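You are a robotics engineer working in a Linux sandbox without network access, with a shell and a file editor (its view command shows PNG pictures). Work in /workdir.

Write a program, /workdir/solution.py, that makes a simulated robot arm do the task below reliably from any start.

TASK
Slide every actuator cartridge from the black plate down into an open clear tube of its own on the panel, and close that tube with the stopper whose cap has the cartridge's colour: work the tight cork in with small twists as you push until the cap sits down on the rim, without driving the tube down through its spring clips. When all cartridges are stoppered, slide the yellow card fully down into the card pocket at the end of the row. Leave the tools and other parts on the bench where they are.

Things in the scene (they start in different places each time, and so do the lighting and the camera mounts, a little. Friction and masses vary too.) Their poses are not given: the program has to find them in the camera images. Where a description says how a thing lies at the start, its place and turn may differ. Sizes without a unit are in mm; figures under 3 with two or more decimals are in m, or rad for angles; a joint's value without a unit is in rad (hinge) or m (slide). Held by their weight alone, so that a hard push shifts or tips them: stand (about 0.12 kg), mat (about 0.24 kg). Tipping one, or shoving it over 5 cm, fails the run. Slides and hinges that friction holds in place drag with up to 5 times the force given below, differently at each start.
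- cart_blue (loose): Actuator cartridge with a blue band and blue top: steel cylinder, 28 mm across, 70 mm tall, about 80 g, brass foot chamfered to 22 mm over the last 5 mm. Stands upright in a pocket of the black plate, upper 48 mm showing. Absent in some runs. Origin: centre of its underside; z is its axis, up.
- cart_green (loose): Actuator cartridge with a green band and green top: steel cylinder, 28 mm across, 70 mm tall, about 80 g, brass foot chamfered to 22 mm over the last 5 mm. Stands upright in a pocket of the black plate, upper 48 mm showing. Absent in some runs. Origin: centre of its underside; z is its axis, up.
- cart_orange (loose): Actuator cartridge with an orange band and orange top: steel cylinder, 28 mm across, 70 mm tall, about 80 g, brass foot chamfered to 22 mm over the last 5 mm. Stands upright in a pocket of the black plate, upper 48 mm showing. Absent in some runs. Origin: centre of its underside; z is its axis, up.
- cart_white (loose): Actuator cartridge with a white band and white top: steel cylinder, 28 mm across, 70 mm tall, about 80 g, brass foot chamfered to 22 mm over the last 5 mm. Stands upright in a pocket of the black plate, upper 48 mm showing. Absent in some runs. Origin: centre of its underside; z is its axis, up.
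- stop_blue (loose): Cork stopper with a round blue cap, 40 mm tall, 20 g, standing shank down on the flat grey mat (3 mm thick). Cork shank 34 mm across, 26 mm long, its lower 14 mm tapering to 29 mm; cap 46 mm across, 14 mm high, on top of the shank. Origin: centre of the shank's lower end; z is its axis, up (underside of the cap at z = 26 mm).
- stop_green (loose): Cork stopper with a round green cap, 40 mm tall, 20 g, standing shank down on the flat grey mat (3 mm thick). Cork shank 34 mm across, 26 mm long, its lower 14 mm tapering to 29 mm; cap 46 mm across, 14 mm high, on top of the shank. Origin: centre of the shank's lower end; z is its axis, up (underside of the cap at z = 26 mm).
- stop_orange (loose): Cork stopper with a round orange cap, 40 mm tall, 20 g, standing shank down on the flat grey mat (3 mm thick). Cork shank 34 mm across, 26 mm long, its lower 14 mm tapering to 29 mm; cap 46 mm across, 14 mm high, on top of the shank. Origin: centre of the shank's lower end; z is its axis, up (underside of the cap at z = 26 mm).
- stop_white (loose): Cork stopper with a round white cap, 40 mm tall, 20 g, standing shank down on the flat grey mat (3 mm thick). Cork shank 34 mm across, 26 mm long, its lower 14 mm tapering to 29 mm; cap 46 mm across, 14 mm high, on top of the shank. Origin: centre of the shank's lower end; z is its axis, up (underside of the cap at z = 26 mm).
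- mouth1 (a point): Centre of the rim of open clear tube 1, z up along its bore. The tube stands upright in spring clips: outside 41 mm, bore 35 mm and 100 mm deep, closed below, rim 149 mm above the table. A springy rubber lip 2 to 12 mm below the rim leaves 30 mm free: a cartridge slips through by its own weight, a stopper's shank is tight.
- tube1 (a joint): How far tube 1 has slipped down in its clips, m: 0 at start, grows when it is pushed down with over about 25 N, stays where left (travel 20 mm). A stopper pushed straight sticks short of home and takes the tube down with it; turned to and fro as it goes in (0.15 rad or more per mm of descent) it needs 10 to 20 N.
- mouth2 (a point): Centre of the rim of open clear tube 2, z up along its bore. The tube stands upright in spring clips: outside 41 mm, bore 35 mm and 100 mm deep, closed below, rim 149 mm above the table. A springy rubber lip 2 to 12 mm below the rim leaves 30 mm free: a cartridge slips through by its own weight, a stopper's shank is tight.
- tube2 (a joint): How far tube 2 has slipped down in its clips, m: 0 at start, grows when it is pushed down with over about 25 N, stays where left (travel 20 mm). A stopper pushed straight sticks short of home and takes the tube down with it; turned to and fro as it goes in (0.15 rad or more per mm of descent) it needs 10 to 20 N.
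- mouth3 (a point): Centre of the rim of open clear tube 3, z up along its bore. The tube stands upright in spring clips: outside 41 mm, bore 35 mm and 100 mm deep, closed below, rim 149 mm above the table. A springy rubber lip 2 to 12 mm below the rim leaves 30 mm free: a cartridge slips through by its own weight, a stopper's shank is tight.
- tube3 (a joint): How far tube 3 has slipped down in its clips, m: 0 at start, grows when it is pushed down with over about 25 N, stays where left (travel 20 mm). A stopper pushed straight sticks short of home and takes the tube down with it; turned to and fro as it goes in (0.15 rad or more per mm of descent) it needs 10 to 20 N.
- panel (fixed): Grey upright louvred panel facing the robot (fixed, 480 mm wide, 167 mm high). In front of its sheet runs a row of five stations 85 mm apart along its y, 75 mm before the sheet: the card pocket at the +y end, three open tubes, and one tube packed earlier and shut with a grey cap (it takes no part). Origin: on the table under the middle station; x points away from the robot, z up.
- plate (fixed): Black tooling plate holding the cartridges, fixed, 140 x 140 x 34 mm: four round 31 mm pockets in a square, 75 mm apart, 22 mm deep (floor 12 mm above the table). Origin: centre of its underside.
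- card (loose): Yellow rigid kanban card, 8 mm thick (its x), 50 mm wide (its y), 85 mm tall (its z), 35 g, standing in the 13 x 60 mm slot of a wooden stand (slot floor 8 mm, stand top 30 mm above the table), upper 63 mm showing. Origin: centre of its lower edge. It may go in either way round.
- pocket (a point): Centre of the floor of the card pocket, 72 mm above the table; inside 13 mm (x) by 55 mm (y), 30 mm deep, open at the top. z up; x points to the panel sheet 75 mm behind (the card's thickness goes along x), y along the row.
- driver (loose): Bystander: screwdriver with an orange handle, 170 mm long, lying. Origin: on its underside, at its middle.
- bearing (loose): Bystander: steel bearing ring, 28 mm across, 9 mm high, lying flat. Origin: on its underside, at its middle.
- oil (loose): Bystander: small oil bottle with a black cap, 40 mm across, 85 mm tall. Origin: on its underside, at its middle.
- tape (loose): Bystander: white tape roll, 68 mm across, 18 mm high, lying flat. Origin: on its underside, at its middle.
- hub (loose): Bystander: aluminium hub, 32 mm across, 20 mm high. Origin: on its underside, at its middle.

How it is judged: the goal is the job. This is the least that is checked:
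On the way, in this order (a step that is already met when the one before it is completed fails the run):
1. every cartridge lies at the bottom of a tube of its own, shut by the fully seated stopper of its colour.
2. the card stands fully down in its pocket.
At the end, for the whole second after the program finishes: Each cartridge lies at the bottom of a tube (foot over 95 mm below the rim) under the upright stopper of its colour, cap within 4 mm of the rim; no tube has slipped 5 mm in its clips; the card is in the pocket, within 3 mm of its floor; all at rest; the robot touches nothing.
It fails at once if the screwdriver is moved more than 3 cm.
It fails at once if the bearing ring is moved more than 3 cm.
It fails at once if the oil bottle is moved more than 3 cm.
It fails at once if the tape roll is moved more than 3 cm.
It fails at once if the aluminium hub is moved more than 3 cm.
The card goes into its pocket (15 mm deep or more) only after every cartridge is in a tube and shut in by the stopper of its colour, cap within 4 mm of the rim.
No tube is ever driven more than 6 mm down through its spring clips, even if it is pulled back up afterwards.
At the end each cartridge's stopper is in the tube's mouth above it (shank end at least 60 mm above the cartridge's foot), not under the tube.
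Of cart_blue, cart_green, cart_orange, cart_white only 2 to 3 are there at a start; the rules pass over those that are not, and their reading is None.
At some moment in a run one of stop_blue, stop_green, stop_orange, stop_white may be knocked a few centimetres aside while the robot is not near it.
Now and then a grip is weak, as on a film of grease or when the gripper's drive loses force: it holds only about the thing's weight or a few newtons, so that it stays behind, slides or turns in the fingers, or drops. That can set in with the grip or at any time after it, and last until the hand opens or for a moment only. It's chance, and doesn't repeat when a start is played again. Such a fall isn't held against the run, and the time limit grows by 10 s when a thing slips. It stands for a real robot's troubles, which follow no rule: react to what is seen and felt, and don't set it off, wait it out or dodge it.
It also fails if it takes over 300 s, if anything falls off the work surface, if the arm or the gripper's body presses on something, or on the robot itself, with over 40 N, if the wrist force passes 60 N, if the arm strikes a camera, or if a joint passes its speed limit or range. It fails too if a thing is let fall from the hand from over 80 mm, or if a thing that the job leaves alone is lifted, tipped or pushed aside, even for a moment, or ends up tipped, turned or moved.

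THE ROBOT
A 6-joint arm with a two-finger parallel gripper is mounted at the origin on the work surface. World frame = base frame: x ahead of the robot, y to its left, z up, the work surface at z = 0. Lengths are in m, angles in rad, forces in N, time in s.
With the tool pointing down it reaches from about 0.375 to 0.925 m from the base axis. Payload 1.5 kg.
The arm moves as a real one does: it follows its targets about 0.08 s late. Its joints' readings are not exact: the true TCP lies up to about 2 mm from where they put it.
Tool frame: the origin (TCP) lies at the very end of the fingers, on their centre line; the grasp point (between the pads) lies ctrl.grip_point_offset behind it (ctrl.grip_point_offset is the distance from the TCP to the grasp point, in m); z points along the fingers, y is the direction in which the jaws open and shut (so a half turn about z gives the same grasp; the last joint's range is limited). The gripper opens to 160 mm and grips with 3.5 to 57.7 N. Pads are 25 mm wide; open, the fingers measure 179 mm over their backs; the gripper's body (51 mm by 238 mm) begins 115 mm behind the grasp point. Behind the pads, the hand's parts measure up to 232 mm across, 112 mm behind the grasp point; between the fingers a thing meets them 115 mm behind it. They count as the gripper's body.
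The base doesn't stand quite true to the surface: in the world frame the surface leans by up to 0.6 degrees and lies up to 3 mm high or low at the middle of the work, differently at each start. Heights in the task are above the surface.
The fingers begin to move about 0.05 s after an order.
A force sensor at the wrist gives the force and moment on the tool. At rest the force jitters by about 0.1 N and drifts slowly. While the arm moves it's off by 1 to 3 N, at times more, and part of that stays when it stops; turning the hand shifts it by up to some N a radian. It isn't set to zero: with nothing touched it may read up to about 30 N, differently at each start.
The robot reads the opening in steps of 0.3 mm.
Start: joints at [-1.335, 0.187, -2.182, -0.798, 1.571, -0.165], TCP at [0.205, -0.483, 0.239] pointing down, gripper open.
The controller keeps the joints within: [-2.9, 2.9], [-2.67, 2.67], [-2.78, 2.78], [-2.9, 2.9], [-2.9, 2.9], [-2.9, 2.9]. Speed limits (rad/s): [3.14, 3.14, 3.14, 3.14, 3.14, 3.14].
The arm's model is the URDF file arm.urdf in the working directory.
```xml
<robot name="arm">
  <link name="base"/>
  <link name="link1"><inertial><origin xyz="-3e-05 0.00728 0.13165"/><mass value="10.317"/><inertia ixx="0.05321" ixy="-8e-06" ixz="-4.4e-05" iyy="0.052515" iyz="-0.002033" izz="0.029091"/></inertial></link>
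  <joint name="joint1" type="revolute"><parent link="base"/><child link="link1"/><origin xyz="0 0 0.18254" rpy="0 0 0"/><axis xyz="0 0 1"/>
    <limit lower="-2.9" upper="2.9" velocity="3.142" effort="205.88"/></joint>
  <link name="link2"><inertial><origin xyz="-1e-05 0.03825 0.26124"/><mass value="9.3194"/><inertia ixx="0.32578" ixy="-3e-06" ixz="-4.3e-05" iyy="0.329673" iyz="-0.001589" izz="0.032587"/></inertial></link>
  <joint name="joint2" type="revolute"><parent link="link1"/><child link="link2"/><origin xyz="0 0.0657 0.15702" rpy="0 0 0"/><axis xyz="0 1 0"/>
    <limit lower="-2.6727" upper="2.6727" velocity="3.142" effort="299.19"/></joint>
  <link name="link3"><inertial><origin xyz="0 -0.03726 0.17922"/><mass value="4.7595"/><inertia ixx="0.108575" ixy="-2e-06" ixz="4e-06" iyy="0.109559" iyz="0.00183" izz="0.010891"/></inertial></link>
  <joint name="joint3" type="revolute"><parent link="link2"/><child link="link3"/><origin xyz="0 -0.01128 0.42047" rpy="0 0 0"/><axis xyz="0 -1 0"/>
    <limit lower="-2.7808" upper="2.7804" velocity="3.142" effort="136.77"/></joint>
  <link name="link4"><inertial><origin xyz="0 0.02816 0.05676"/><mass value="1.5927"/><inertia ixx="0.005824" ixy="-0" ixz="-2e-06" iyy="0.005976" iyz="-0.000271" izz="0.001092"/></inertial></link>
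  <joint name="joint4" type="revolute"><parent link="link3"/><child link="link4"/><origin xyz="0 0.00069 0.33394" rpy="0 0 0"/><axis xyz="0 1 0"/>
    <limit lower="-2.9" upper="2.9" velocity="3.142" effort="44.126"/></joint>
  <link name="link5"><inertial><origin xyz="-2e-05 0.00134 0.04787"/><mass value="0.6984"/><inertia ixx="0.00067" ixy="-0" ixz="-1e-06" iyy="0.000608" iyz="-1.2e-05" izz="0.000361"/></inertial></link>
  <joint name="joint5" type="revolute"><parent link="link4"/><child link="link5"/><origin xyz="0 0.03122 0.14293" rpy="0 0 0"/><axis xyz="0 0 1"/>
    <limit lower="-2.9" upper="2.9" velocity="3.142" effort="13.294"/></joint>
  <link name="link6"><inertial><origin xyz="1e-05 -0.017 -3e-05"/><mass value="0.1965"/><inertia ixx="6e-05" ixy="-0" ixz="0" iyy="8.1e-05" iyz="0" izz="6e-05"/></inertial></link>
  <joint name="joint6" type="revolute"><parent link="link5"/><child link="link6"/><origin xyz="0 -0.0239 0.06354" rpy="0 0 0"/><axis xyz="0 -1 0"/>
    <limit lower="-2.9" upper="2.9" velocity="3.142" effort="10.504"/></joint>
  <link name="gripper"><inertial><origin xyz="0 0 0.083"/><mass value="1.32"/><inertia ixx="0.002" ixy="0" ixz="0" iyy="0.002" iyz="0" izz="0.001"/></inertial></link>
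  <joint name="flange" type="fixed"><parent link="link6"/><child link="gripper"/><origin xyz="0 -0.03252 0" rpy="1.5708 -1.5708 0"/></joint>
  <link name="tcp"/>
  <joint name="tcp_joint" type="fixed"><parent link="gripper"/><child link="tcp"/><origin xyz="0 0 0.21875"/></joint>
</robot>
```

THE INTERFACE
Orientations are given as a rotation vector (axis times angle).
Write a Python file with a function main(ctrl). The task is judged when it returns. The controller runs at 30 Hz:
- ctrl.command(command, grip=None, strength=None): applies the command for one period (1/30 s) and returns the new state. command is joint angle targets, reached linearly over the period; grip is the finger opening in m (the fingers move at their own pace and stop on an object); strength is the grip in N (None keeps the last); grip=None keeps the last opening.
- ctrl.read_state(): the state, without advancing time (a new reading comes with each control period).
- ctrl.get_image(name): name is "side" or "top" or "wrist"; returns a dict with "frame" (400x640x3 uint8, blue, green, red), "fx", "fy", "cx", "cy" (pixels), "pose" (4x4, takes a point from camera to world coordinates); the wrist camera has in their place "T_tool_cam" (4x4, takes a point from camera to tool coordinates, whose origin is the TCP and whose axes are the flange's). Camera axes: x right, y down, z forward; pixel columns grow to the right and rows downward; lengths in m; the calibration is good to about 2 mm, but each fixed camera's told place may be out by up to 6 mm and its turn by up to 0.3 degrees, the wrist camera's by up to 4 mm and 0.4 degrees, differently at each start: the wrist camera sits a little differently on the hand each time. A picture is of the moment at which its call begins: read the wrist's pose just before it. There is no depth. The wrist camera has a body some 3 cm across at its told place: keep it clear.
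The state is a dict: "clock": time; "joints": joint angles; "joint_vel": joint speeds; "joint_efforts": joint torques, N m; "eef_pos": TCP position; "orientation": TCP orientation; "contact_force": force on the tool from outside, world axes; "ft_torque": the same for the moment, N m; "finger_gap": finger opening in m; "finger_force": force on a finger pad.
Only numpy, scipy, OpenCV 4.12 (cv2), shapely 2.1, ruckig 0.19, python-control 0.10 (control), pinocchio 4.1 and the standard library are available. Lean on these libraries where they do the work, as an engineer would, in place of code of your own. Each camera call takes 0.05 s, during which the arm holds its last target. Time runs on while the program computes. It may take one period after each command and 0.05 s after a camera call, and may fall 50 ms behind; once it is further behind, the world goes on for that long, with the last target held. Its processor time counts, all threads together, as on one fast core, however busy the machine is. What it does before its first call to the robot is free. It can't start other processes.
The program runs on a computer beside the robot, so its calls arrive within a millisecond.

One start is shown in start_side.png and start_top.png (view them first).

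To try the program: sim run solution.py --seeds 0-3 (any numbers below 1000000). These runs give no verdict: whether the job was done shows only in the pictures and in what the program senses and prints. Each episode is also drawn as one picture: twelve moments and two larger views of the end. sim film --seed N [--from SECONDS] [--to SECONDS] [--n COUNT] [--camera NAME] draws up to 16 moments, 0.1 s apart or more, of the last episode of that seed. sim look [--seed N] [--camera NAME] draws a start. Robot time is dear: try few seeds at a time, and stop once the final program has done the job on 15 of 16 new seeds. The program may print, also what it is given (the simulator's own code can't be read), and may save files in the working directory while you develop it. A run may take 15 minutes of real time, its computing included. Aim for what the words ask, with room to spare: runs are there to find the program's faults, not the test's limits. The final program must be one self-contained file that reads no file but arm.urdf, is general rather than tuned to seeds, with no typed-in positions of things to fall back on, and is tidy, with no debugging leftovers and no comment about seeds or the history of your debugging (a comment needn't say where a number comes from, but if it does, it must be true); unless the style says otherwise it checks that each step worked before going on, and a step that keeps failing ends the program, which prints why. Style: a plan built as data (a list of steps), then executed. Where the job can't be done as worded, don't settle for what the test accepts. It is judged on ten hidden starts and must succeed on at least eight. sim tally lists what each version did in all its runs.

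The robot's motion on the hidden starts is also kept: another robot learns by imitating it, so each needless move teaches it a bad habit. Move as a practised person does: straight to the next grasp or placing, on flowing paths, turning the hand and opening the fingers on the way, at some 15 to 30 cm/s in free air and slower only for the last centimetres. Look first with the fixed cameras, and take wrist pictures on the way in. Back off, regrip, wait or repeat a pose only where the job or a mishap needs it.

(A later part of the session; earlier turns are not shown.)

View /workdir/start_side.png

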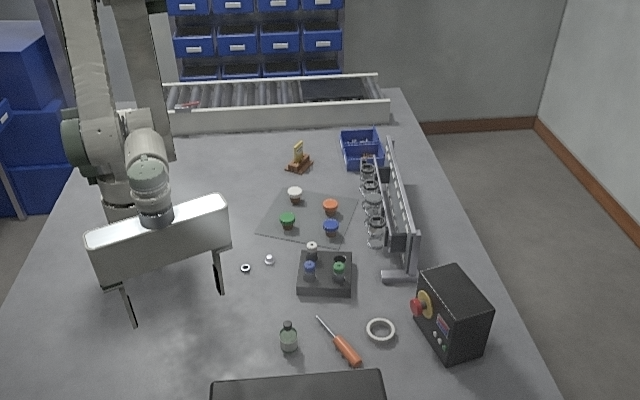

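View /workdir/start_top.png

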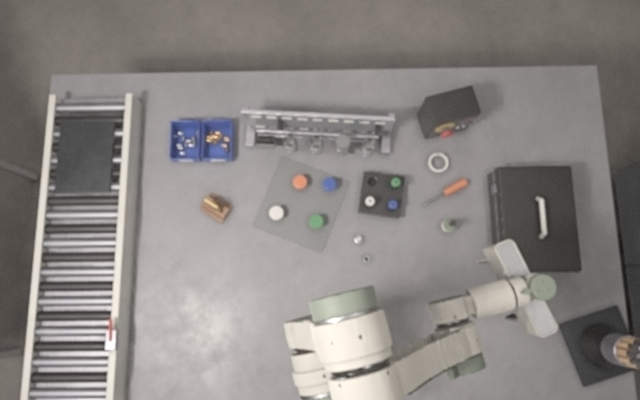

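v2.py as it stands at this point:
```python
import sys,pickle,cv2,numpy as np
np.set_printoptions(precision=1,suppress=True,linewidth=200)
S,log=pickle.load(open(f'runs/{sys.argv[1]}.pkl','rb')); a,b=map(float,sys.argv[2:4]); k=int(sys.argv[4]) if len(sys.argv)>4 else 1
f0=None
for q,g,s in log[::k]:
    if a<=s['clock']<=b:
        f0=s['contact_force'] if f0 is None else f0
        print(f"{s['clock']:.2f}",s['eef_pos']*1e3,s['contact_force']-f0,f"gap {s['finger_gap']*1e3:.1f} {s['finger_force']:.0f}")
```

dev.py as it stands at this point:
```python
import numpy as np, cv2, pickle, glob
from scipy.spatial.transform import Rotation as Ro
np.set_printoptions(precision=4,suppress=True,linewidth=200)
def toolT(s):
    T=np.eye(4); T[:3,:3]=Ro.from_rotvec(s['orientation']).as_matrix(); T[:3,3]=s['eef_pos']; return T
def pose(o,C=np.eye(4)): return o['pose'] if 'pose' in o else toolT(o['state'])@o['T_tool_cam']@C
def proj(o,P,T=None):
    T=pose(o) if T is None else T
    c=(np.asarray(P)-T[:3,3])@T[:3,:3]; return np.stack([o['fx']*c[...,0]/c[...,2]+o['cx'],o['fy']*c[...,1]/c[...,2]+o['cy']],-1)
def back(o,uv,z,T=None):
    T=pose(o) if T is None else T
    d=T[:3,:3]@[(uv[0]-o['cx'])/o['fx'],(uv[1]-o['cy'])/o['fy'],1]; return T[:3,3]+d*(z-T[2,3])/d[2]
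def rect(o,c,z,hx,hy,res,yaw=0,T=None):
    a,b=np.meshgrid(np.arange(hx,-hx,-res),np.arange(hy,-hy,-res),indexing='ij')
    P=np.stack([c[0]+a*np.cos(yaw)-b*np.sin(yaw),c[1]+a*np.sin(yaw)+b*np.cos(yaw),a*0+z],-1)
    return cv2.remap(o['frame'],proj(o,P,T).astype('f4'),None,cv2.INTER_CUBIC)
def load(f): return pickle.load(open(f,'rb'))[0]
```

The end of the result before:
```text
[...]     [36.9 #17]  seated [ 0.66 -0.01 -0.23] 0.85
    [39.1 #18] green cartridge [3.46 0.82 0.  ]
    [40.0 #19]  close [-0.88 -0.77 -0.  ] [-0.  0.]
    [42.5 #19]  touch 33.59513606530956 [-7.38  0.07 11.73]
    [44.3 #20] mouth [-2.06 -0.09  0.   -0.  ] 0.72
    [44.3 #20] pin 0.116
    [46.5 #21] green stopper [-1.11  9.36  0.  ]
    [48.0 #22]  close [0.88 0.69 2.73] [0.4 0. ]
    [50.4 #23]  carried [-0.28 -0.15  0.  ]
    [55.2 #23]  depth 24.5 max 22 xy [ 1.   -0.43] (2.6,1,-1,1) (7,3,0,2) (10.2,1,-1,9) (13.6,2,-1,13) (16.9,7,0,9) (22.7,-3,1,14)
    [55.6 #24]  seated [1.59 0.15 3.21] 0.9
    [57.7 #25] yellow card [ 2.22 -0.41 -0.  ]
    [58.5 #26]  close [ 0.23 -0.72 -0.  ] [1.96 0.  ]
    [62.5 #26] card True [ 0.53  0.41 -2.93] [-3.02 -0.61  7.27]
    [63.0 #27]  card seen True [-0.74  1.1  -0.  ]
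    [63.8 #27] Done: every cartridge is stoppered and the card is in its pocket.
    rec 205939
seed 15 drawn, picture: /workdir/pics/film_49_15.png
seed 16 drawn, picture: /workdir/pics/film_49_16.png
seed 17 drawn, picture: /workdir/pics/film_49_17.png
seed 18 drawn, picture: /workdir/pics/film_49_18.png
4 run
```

```bash
cd /workdir; python3 - <<'E'
import pickle,cv2,numpy as np
ims=[]
for k,i in ((233562,17),(233562,18),(205939,2),(207869,13),(207869,17),(205939,21)):
    S,log=pickle.load(open(f'runs/{k}.pkl','rb')); ims.append(cv2.resize(S[i]['frame'][60:310,140:540],None,fx=2,fy=2,interpolation=cv2.INTER_CUBIC))
cv2.imwrite('m.png',np.vstack([np.hstack(ims[i:i+2]) for i in (0,2,4)]))
E
python3 v2.py 205939 41.3 43 1
```

View /workdir/m.png

```text
41.33 [557.   78.1 211.2] [0. 0. 0.] gap 27.3 40
41.36 [565.9  77.3 216.6] [ 0.1 -0.   0.7] gap 27.3 40
41.39 [574.8  76.4 221.2] [-0.2  0.3  0.7] gap 27.3 40
41.42 [583.7  75.6 225. ] [0.3 0.1 0.9] gap 27.3 40
41.46 [592.5  74.7 227.7] [-0.1 -0.3  1.6] gap 27.3 40
41.49 [601.1  73.9 229.4] [-0.1  0.7  0.8] gap 27.3 40
41.52 [609.5  73.  230.1] [-0.1 -0.   0.6] gap 27.3 40
41.56 [617.7  72.1 229.9] [0.2 0.5 0.5] gap 27.3 40
41.59 [625.8  71.2 229.4] [ 0.9 -0.5 -0.5] gap 27.3 40
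41.62 [633.8  70.4 228.6] [ 1.3 -0.3 -0.5] gap 27.3 40
41.66 [641.6  69.5 227.8] [ 1.7 -0.7 -0.8] gap 27.3 40
41.69 [649.1  68.7 227.2] [ 1.4 -0.3 -1.8] gap 27.3 40
41.73 [656.2  67.9 226.8] [ 1.5  0.2 -1.2] gap 27.3 40
41.76 [662.5  67.2 226.5] [ 1.7  0.  -0.9] gap 27.3 40
41.79 [667.8  66.7 226.4] [ 1.9 -0.2 -0.4] gap 27.3 40
41.83 [672.2  66.2 226.2] [ 1.4 -0.2 -0.2] gap 27.3 40
41.86 [675.5  65.8 226.1] [ 1.7 -0.1 -0.3] gap 27.3 40
41.89 [677.9  65.6 226. ] [ 1.6 -0.1 -0.4] gap 27.3 40
41.92 [679.6  65.5 225.8] [ 0.9 -0.  -0.4] gap 27.3 40
41.96 [680.7  65.4 225.4] [1.  0.1 0. ] gap 27.3 40
41.99 [681.4  65.3 224.7] [ 0.3 -0.1  0.3] gap 27.3 40
42.02 [682.1  65.2 223.5] [ 0.  -0.1 -0.2] gap 27.3 40
42.06 [683.1  65.1 221.8] [0.6 0.2 0. ] gap 27.3 40
42.09 [683.8  64.7 219.7] [0.4 0.  0.3] gap 27.3 40
42.12 [684.   64.3 216.9] [0.5 0.  0.6] gap 27.3 40
42.16 [684.   64.1 213.8] [ 0.5 -0.2  0.3] gap 27.3 40
42.19 [683.8  63.9 210.5] [ 0.4 -0.3  0.1] gap 27.3 40
42.23 [683.7  63.8 207.5] [ 0.7 -0.1 -0.4] gap 27.3 40
42.26 [683.8  63.7 204.8] [ 0.3 -0.2 -0.2] gap 27.3 40
42.29 [684.1  63.7 202.2] [ 0.1 -0.2 -0.7] gap 27.3 40
42.33 [684.4  63.7 199.8] [ 0.2  0.1 -0.4] gap 27.3 40
42.36 [684.7  63.7 197.4] [ 0.5 -0.4 -0.5] gap 27.3 40
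42.39 [684.9  63.7 194.9] [ 0.7  0.2 -0.4] gap 27.3 40
42.42 [685.   63.7 192.4] [-2.  -0.2  4.2] gap 27.3 40
42.46 [685.2  63.7 190.4] [-7.1  0.1 11.8] gap 27.3 40
42.49 [686.1  63.7 189.4] [-10.8   0.3  20.1] gap 27.3 40
42.52 [687.1  63.7 189. ] [-12.8   0.2  26.5] gap 27.3 40
42.56 [687.2  63.7 188.7] [-12.4   0.4  25.8] gap 27.3 40
42.59 [686.5  63.7 188.8] [-9.9  0.3 19.4] gap 27.3 40
42.62 [685.3  63.8 188.9] [-5.8  0.1 13.1] gap 27.3 40
42.66 [683.8  63.9 189. ] [ 0.1 -0.1  4.4] gap 27.3 40
42.69 [682.1  63.9 188.9] [1.  0.3 1. ] gap 27.3 40
42.73 [680.3  63.7 188.7] [-0.4 -0.2 -0.7] gap 27.3 40
42.76 [679.6  63.8 188.8] [ 0.8 -0.2 -0.6] gap 27.3 40
42.79 [679.6  63.9 189. ] [1.3 0.2 0.2] gap 27.3 40
42.83 [679.6  63.9 188.9] [ 1.3 -0.1  0.5] gap 27.3 40
42.86 [679.7  63.8 188.8] [ 1.  -0.1  1.1] gap 27.3 40
42.89 [679.9  63.8 188.6] [0.8 0.  1.5] gap 27.3 40
42.92 [679.9  63.9 188.3] [ 1.3 -0.1  0.3] gap 27.3 40
42.96 [679.8  63.9 187.7] [1.4 0.  0.2] gap 27.3 40
42.99 [679.8  63.9 187.2] [1.7 0.1 0.1] gap 27.3 40
```

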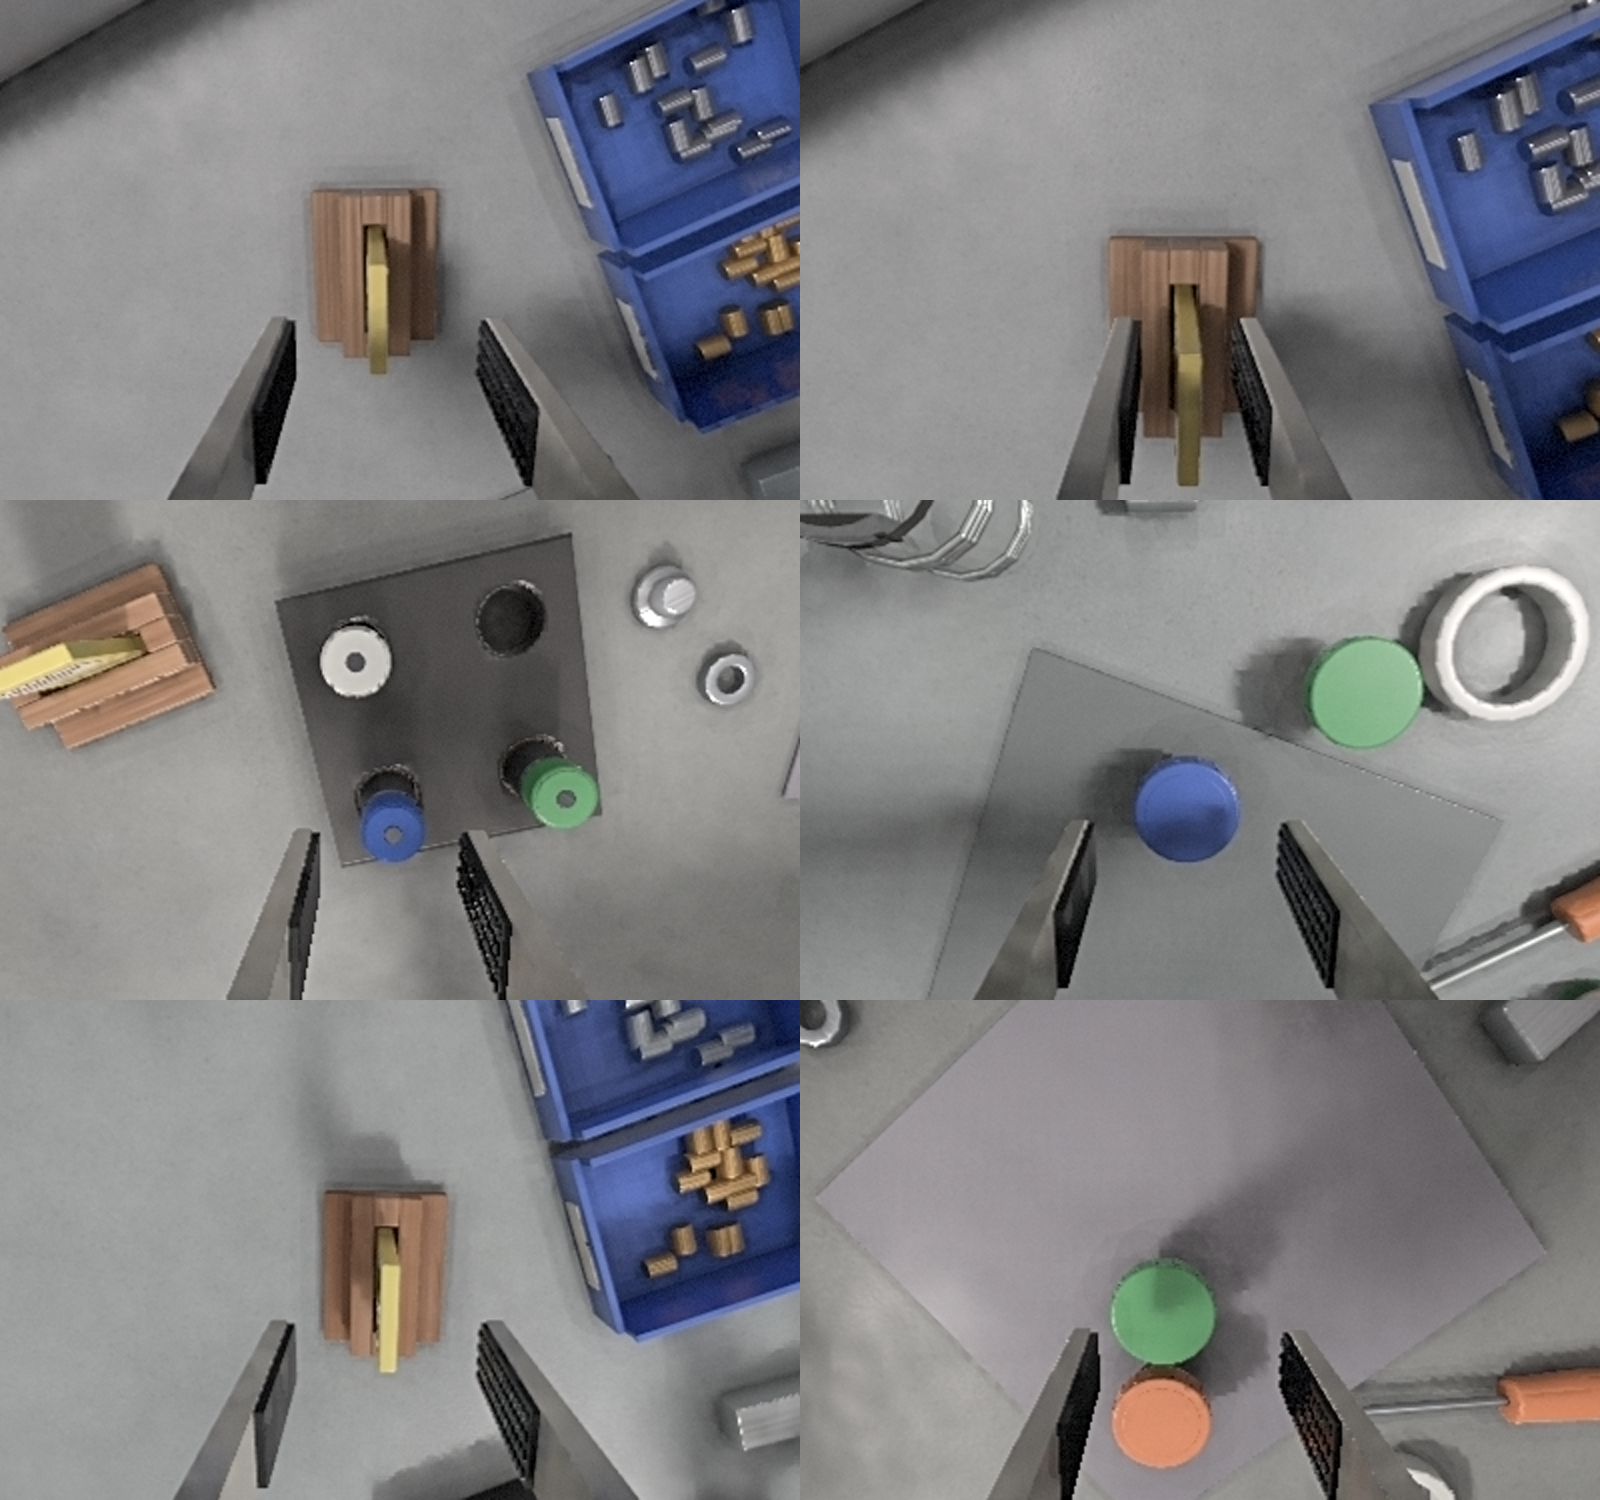

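```bash
cd /workdir; cat > t15.py <<'E'
from trial import *
from dev import load,glob,toolT
ims=[]
for k,ii in ((199657,(3,11)),(207869,(3,11)),(203651,(3,11,18)),(212713,(3,11,19)),(233562,(3,11)),(205939,(4,12,19))):
    L=load(f'runs/{k}.pkl')
    for i in ii: ims.append(cv2.resize(L[i]['frame'][205:285,297:377],(320,320),interpolation=cv2.INTER_CUBIC))
while len(ims)%5: ims.append(ims[0]*0)
cv2.imwrite('m.png',np.vstack([np.hstack(ims[i:i+5]) for i in range(0,len(ims),5)]))
E
python3 t15.py
```

View /workdir/m.png

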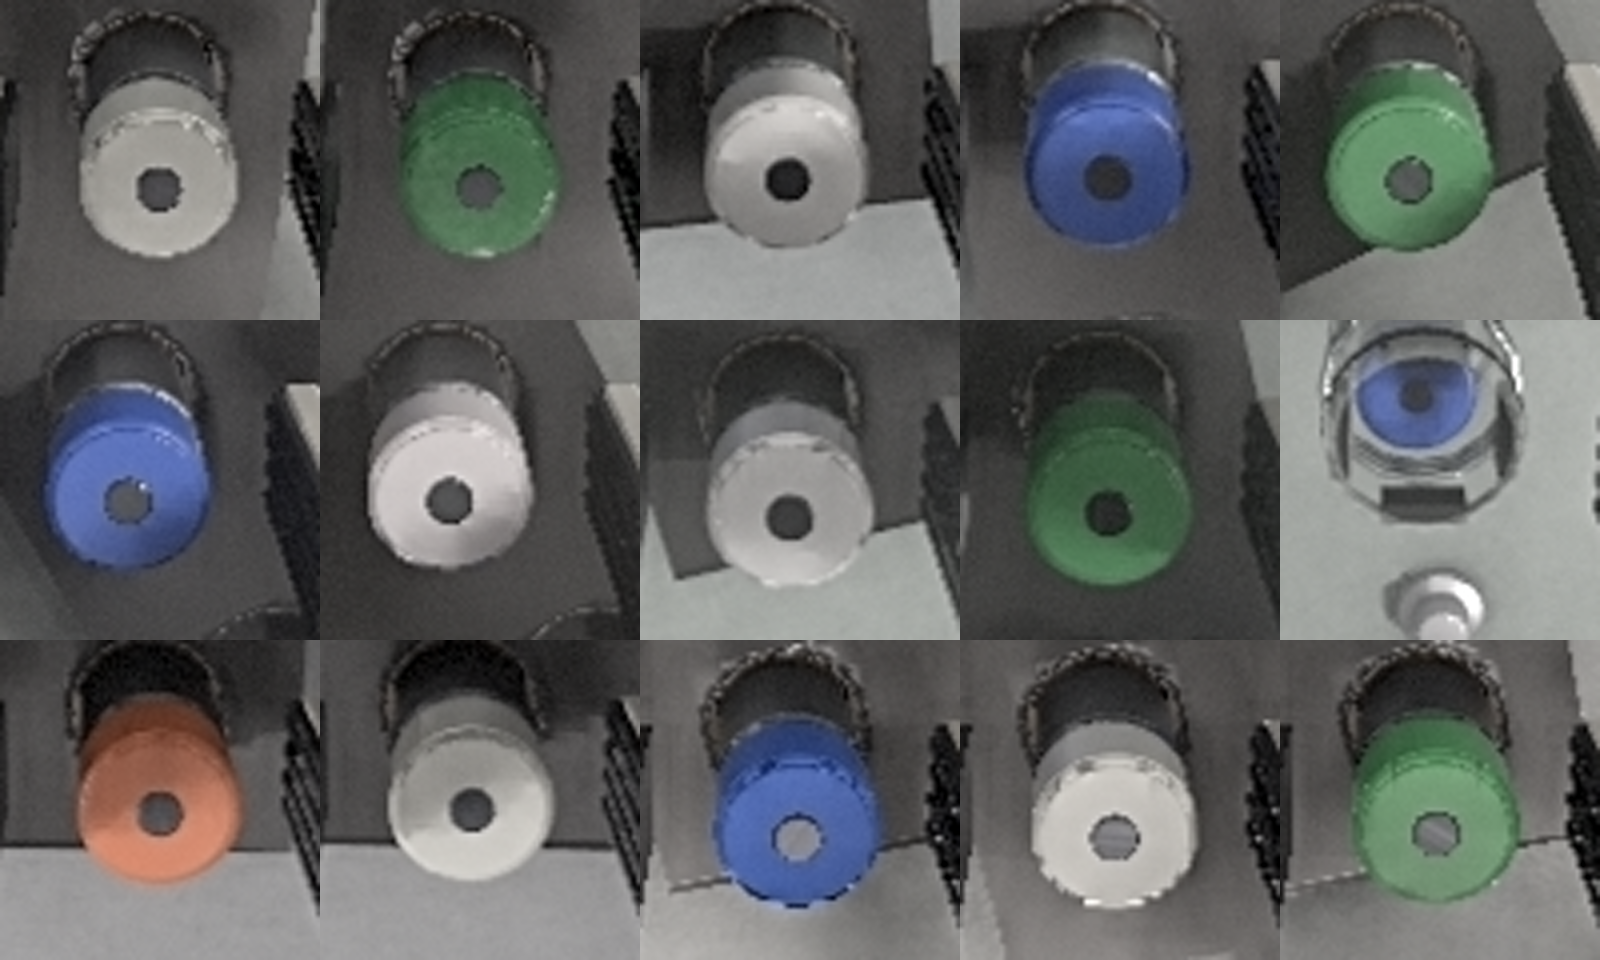

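```bash
cd /workdir; cat > t16.py <<'E'
from trial import *
import trial
from dev import load,glob,toolT
import pickle,types
np.set_printoptions(precision=1,suppress=True,linewidth=200)
def top_outline(view, kind, top):
    if kind is CARD: return card_outline()
    if kind is STOPPER: ol=circle(np.array([0,0,-.0005]),.0227,48); h=.0125
    else: ol=circle(np.array([0,0,-.001]),.014,32); h=.018
    facing = ol.points*(1,1,0) @ (view.pose[:3, 3] - top) > (kind.width/2) ** 2
    for p in ol[:2]: p[facing,2]-=h
    return ol if kind is STOPPER else ol+circle(np.zeros(3),.004,20)
trial.top_outline=top_outline
E=[]
for k in (199657,207869,203651,212713,233562,205939):
    L,log=pickle.load(open(f'runs/{k}.pkl','rb')); v=View(L[0],L[0]['pose']); p0=find_panel(v); C,_=calibrate_wrist_camera(L[1],L[1]['state']['finger_gap'])
    cs=find_cartridges(v); parts=cs+find_stoppers(v,cs); W=lambda i:View(L[i],toolT(L[i]['state'])@C)
    rays={id(p):[] for p in parts}; plane=np.zeros(3); last={}
    for i in range(1,len(L)):
        w=W(i); s=L[i]['state']; J=types.SimpleNamespace(arm=types.SimpleNamespace(state=s,tool=toolT(s),held_width=s['finger_force']>5),grip=np.array([0,0,-.024])); n=0
        for p in parts:
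            p.top[2]=p.kind.top_z+plane@[1,p.top[0]-.5,p.top[1]]
            ol=circle(np.zeros(3),p.kind.width/2+.002,12)
            if len(Job.unhidden(J,w,ol,np.r_[p.top,0]).sign)<12: continue
            q=replace(p)
            if not rays[id(p)]:
                if not locate(w,q,.02): continue
            else:
                r=fit_top(w,q,q.top,.004)
                if r is None: continue
                q.top=r[:3]
            p.top=q.top; d=q.top-w.pose[:3,3]; d/=d[2]; rays[id(p)].append(np.r_[(q.top+d*(p.kind.top_z-q.top[2]))[:2],d[:2]]); n+=1
        R=[np.array(r) for r in rays.values() if len(r)>1]
        def f(x):
            res=[x/[.002,.006,.006]]
            for r in R:
                h=x@[1,r[0,0]-.5,r[0,1]]; q=r[:,:2]+r[:,2:]*h; res.append((q-q.mean(0)).ravel()/.0006)
            return np.concatenate(res)
        o=least_squares(f,plane,loss='soft_l1',x_scale=.003); plane=o.x
        ins=s['finger_gap']>.06 and abs(s['eef_pos'][2]-.15)<.012 and s['eef_pos'][0]>p0[0]-.06
        cl=s['finger_gap']>.06 and s['eef_pos'][2]<.04; line=''
        H=lambda q:plane@[1,q[0]-.5,q[1]]*1e3
        if cl or (s['finger_gap']>.045 and s['eef_pos'][2]<.07):
            P=min(parts,key=lambda p:np.linalg.norm(p.top[:2]-s['eef_pos'][:2])); r=fit_top(w,P,np.r_[s['eef_pos'][:2],P.top[2]],.005,.006); parts.remove(P)
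            if r is not None: line=f'{P} radius {(r[2]-P.kind.top_z)*1e3:.1f} plane {H(r):.1f}'; last['g']=r[:3]; last['T']=toolT(s); last['e']=w.pose[:3,3]; last['h']=H(r); last['k']=P.kind
        if ins and last.get('k') is STOPPER:
            T=toolT(log[L[i]['tick']-12][2]); g=apply(np.linalg.inv(last['T']),last['g']); t=apply(T,g); r=fit_top(w,parts[-1],t,.004,.006)
            dz=(.043+last['h']/1e3-last['g'][2])
            line=f'   rim: radius {(r[2]-.163)*1e3:.1f} plane {H(r):.1f} touch(radius) {(t[2]-.163)*1e3:.1f} touch(plane) {(t[2]+dz-.163)*1e3:.1f}'
        if line: print(k,i,n,plane*1e3,round(o.fun[3:].std()*.6,2) if R else 0,line)
E
python3 t16.py
```

```text
199657 3 4 [ 0.  -0.2 -0.1] 0.12 white cartridge radius -7.1 plane 0.0
199657 7 2 [-2.7 -1.1  1.2] 0.55 white stopper radius -3.4 plane -2.9
199657 9 0 [-2.7 -1.1  1.2] 0.55    rim: radius -1.4 plane -2.9 touch(radius) -3.2 touch(plane) -2.7
199657 11 1 [-3.1 -0.8  0.6] 0.59 green cartridge radius -1.8 plane -2.9
199657 14 2 [-3.1 -0.   0.6] 0.61 green stopper radius -0.5 plane -3.1
199657 16 0 [-3.1 -0.   0.6] 0.61    rim: radius -0.4 plane -3.1 touch(radius) -2.7 touch(plane) -5.3
207869 3 2 [0.4 0.2 0.5] 0.11 white cartridge radius -3.5 plane 0.4
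207869 7 1 [-0.4 -0.5 -4.2] 1.37 white stopper radius 3.0 plane 0.6
207869 9 0 [-0.4 -0.5 -4.2] 1.37    rim: radius 1.6 plane -0.8 touch(radius) 2.3 touch(plane) -0.1
207869 11 1 [ 0.4  0.2 -1.3] 1.29 blue cartridge radius -3.6 plane 0.1
207869 14 1 [ 0.6  0.3 -2.2] 1.18 blue stopper radius -1.7 plane 1.2
207869 16 0 [ 0.6  0.3 -2.2] 1.18    rim: radius 1.7 plane 0.7 touch(radius) -1.2 touch(plane) 1.7
203651 3 4 [-0.4  0.1 -1.3] 0.17 green cartridge radius 1.5 plane -0.6
203651 7 3 [-2.4  1.4  3.9] 0.46 green stopper radius -0.6 plane -2.4
203651 9 0 [-2.4  1.4  3.9] 0.46    rim: radius 0.5 plane -1.9 touch(radius) 0.2 touch(plane) -1.6
203651 11 2 [-2.3  1.4  6.5] 0.49 blue cartridge radius 0.6 plane -0.5
203651 14 2 [-3.2  4.7 10.8] 0.55 blue stopper radius -2.7 plane -4.2
203651 16 0 [-3.2  4.7 10.8] 0.55    rim: radius -0.5 plane -3.5 touch(radius) -2.4 touch(plane) -3.9
203651 18 1 [-3.2  4.7 10.8] 0.53 white cartridge radius -2.6 plane -0.9
203651 21 1 [-3.2  5.  10.4] 0.54 white stopper radius -2.5 plane -4.2
203651 23 0 [-3.2  5.  10.4] 0.54    rim: radius -3.9 plane -4.3 touch(radius) -2.6 touch(plane) -4.3
212713 3 3 [ 1.5 -0.   1.4] 0.2 white cartridge radius -1.7 plane 1.7
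212713 7 3 [ 2.2 -2.2 -3.7] 1.0 white stopper radius 5.0 plane 3.2
212713 9 0 [ 2.2 -2.2 -3.7] 1.0    rim: radius 3.1 plane 1.6 touch(radius) 2.5 touch(plane) 0.7
212713 11 1 [ 2.5 -1.9 -2.8] 0.95 green cartridge radius -1.1 plane 2.1
212713 14 2 [ 2.7 -2.7 -4. ] 0.86 green stopper radius 7.0 plane 4.4
212713 16 0 [ 2.7 -2.7 -4. ] 0.86    rim: radius 4.6 plane 3.1 touch(radius) 6.2 touch(plane) 3.7
212713 18 1 [ 2.5 -2.2 -4.6] 0.83 blue cartridge radius 1.7 plane 2.0
212713 21 1 [ 2.6 -1.8 -4.7] 0.85 blue stopper radius 5.1 plane 3.8
212713 23 0 [ 2.6 -1.8 -4.7] 0.85    rim: radius 2.4 plane 2.4 touch(radius) 3.6 touch(plane) 2.4
233562 3 2 [ 0.2  0.  -0.5] 1.02 orange cartridge radius -2.3 plane 0.3
233562 7 3 [ 0.8 -0.2  1.3] 0.73 orange stopper radius 3.9 plane 1.1
233562 9 0 [ 0.8 -0.2  1.3] 0.73    rim: radius 1.8 plane 0.7 touch(radius) 0.9 touch(plane) -1.9
233562 11 1 [ 0.6 -0.2  1.2] 0.68 white cartridge radius -3.6 plane 0.3
233562 14 3 [2.1 1.  6.4] 0.61 white stopper radius 3.7 plane 2.5
233562 16 0 [2.1 1.  6.4] 0.61    rim: radius 2.2 plane 2.8 touch(radius) 3.2 touch(plane) 2.0
205939 4 3 [ 1.6 -0.8  1.4] 0.27 blue cartridge radius -3.1 plane 1.9
205939 8 2 [3.5 0.2 1. ] 1.34 blue stopper radius 3.6 plane 3.4
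205939 10 1 [3.7 0.2 0.6] 1.34    rim: radius 2.9 plane 3.6 touch(radius) 4.5 touch(plane) 4.3
205939 12 1 [3.5 0.3 0.2] 1.28 white cartridge radius -0.4 plane 3.5
205939 15 1 [3.  0.  2.4] 1.17 white stopper radius 2.4 plane 2.3
205939 17 0 [3.  0.  2.4] 1.17    rim: radius 2.7 plane 2.5 touch(radius) 3.8 touch(plane) 3.7
205939 19 1 [2.8 0.4 2.1] 1.13 green cartridge radius 1.0 plane 3.0
205939 22 0 [2.8 0.4 2.1] 1.13 green stopper radius 3.7 plane 2.4
205939 24 0 [2.8 0.4 2.1] 1.13    rim: radius 5.4 plane 3.1 touch(radius) 5.9 touch(plane) 4.6
```

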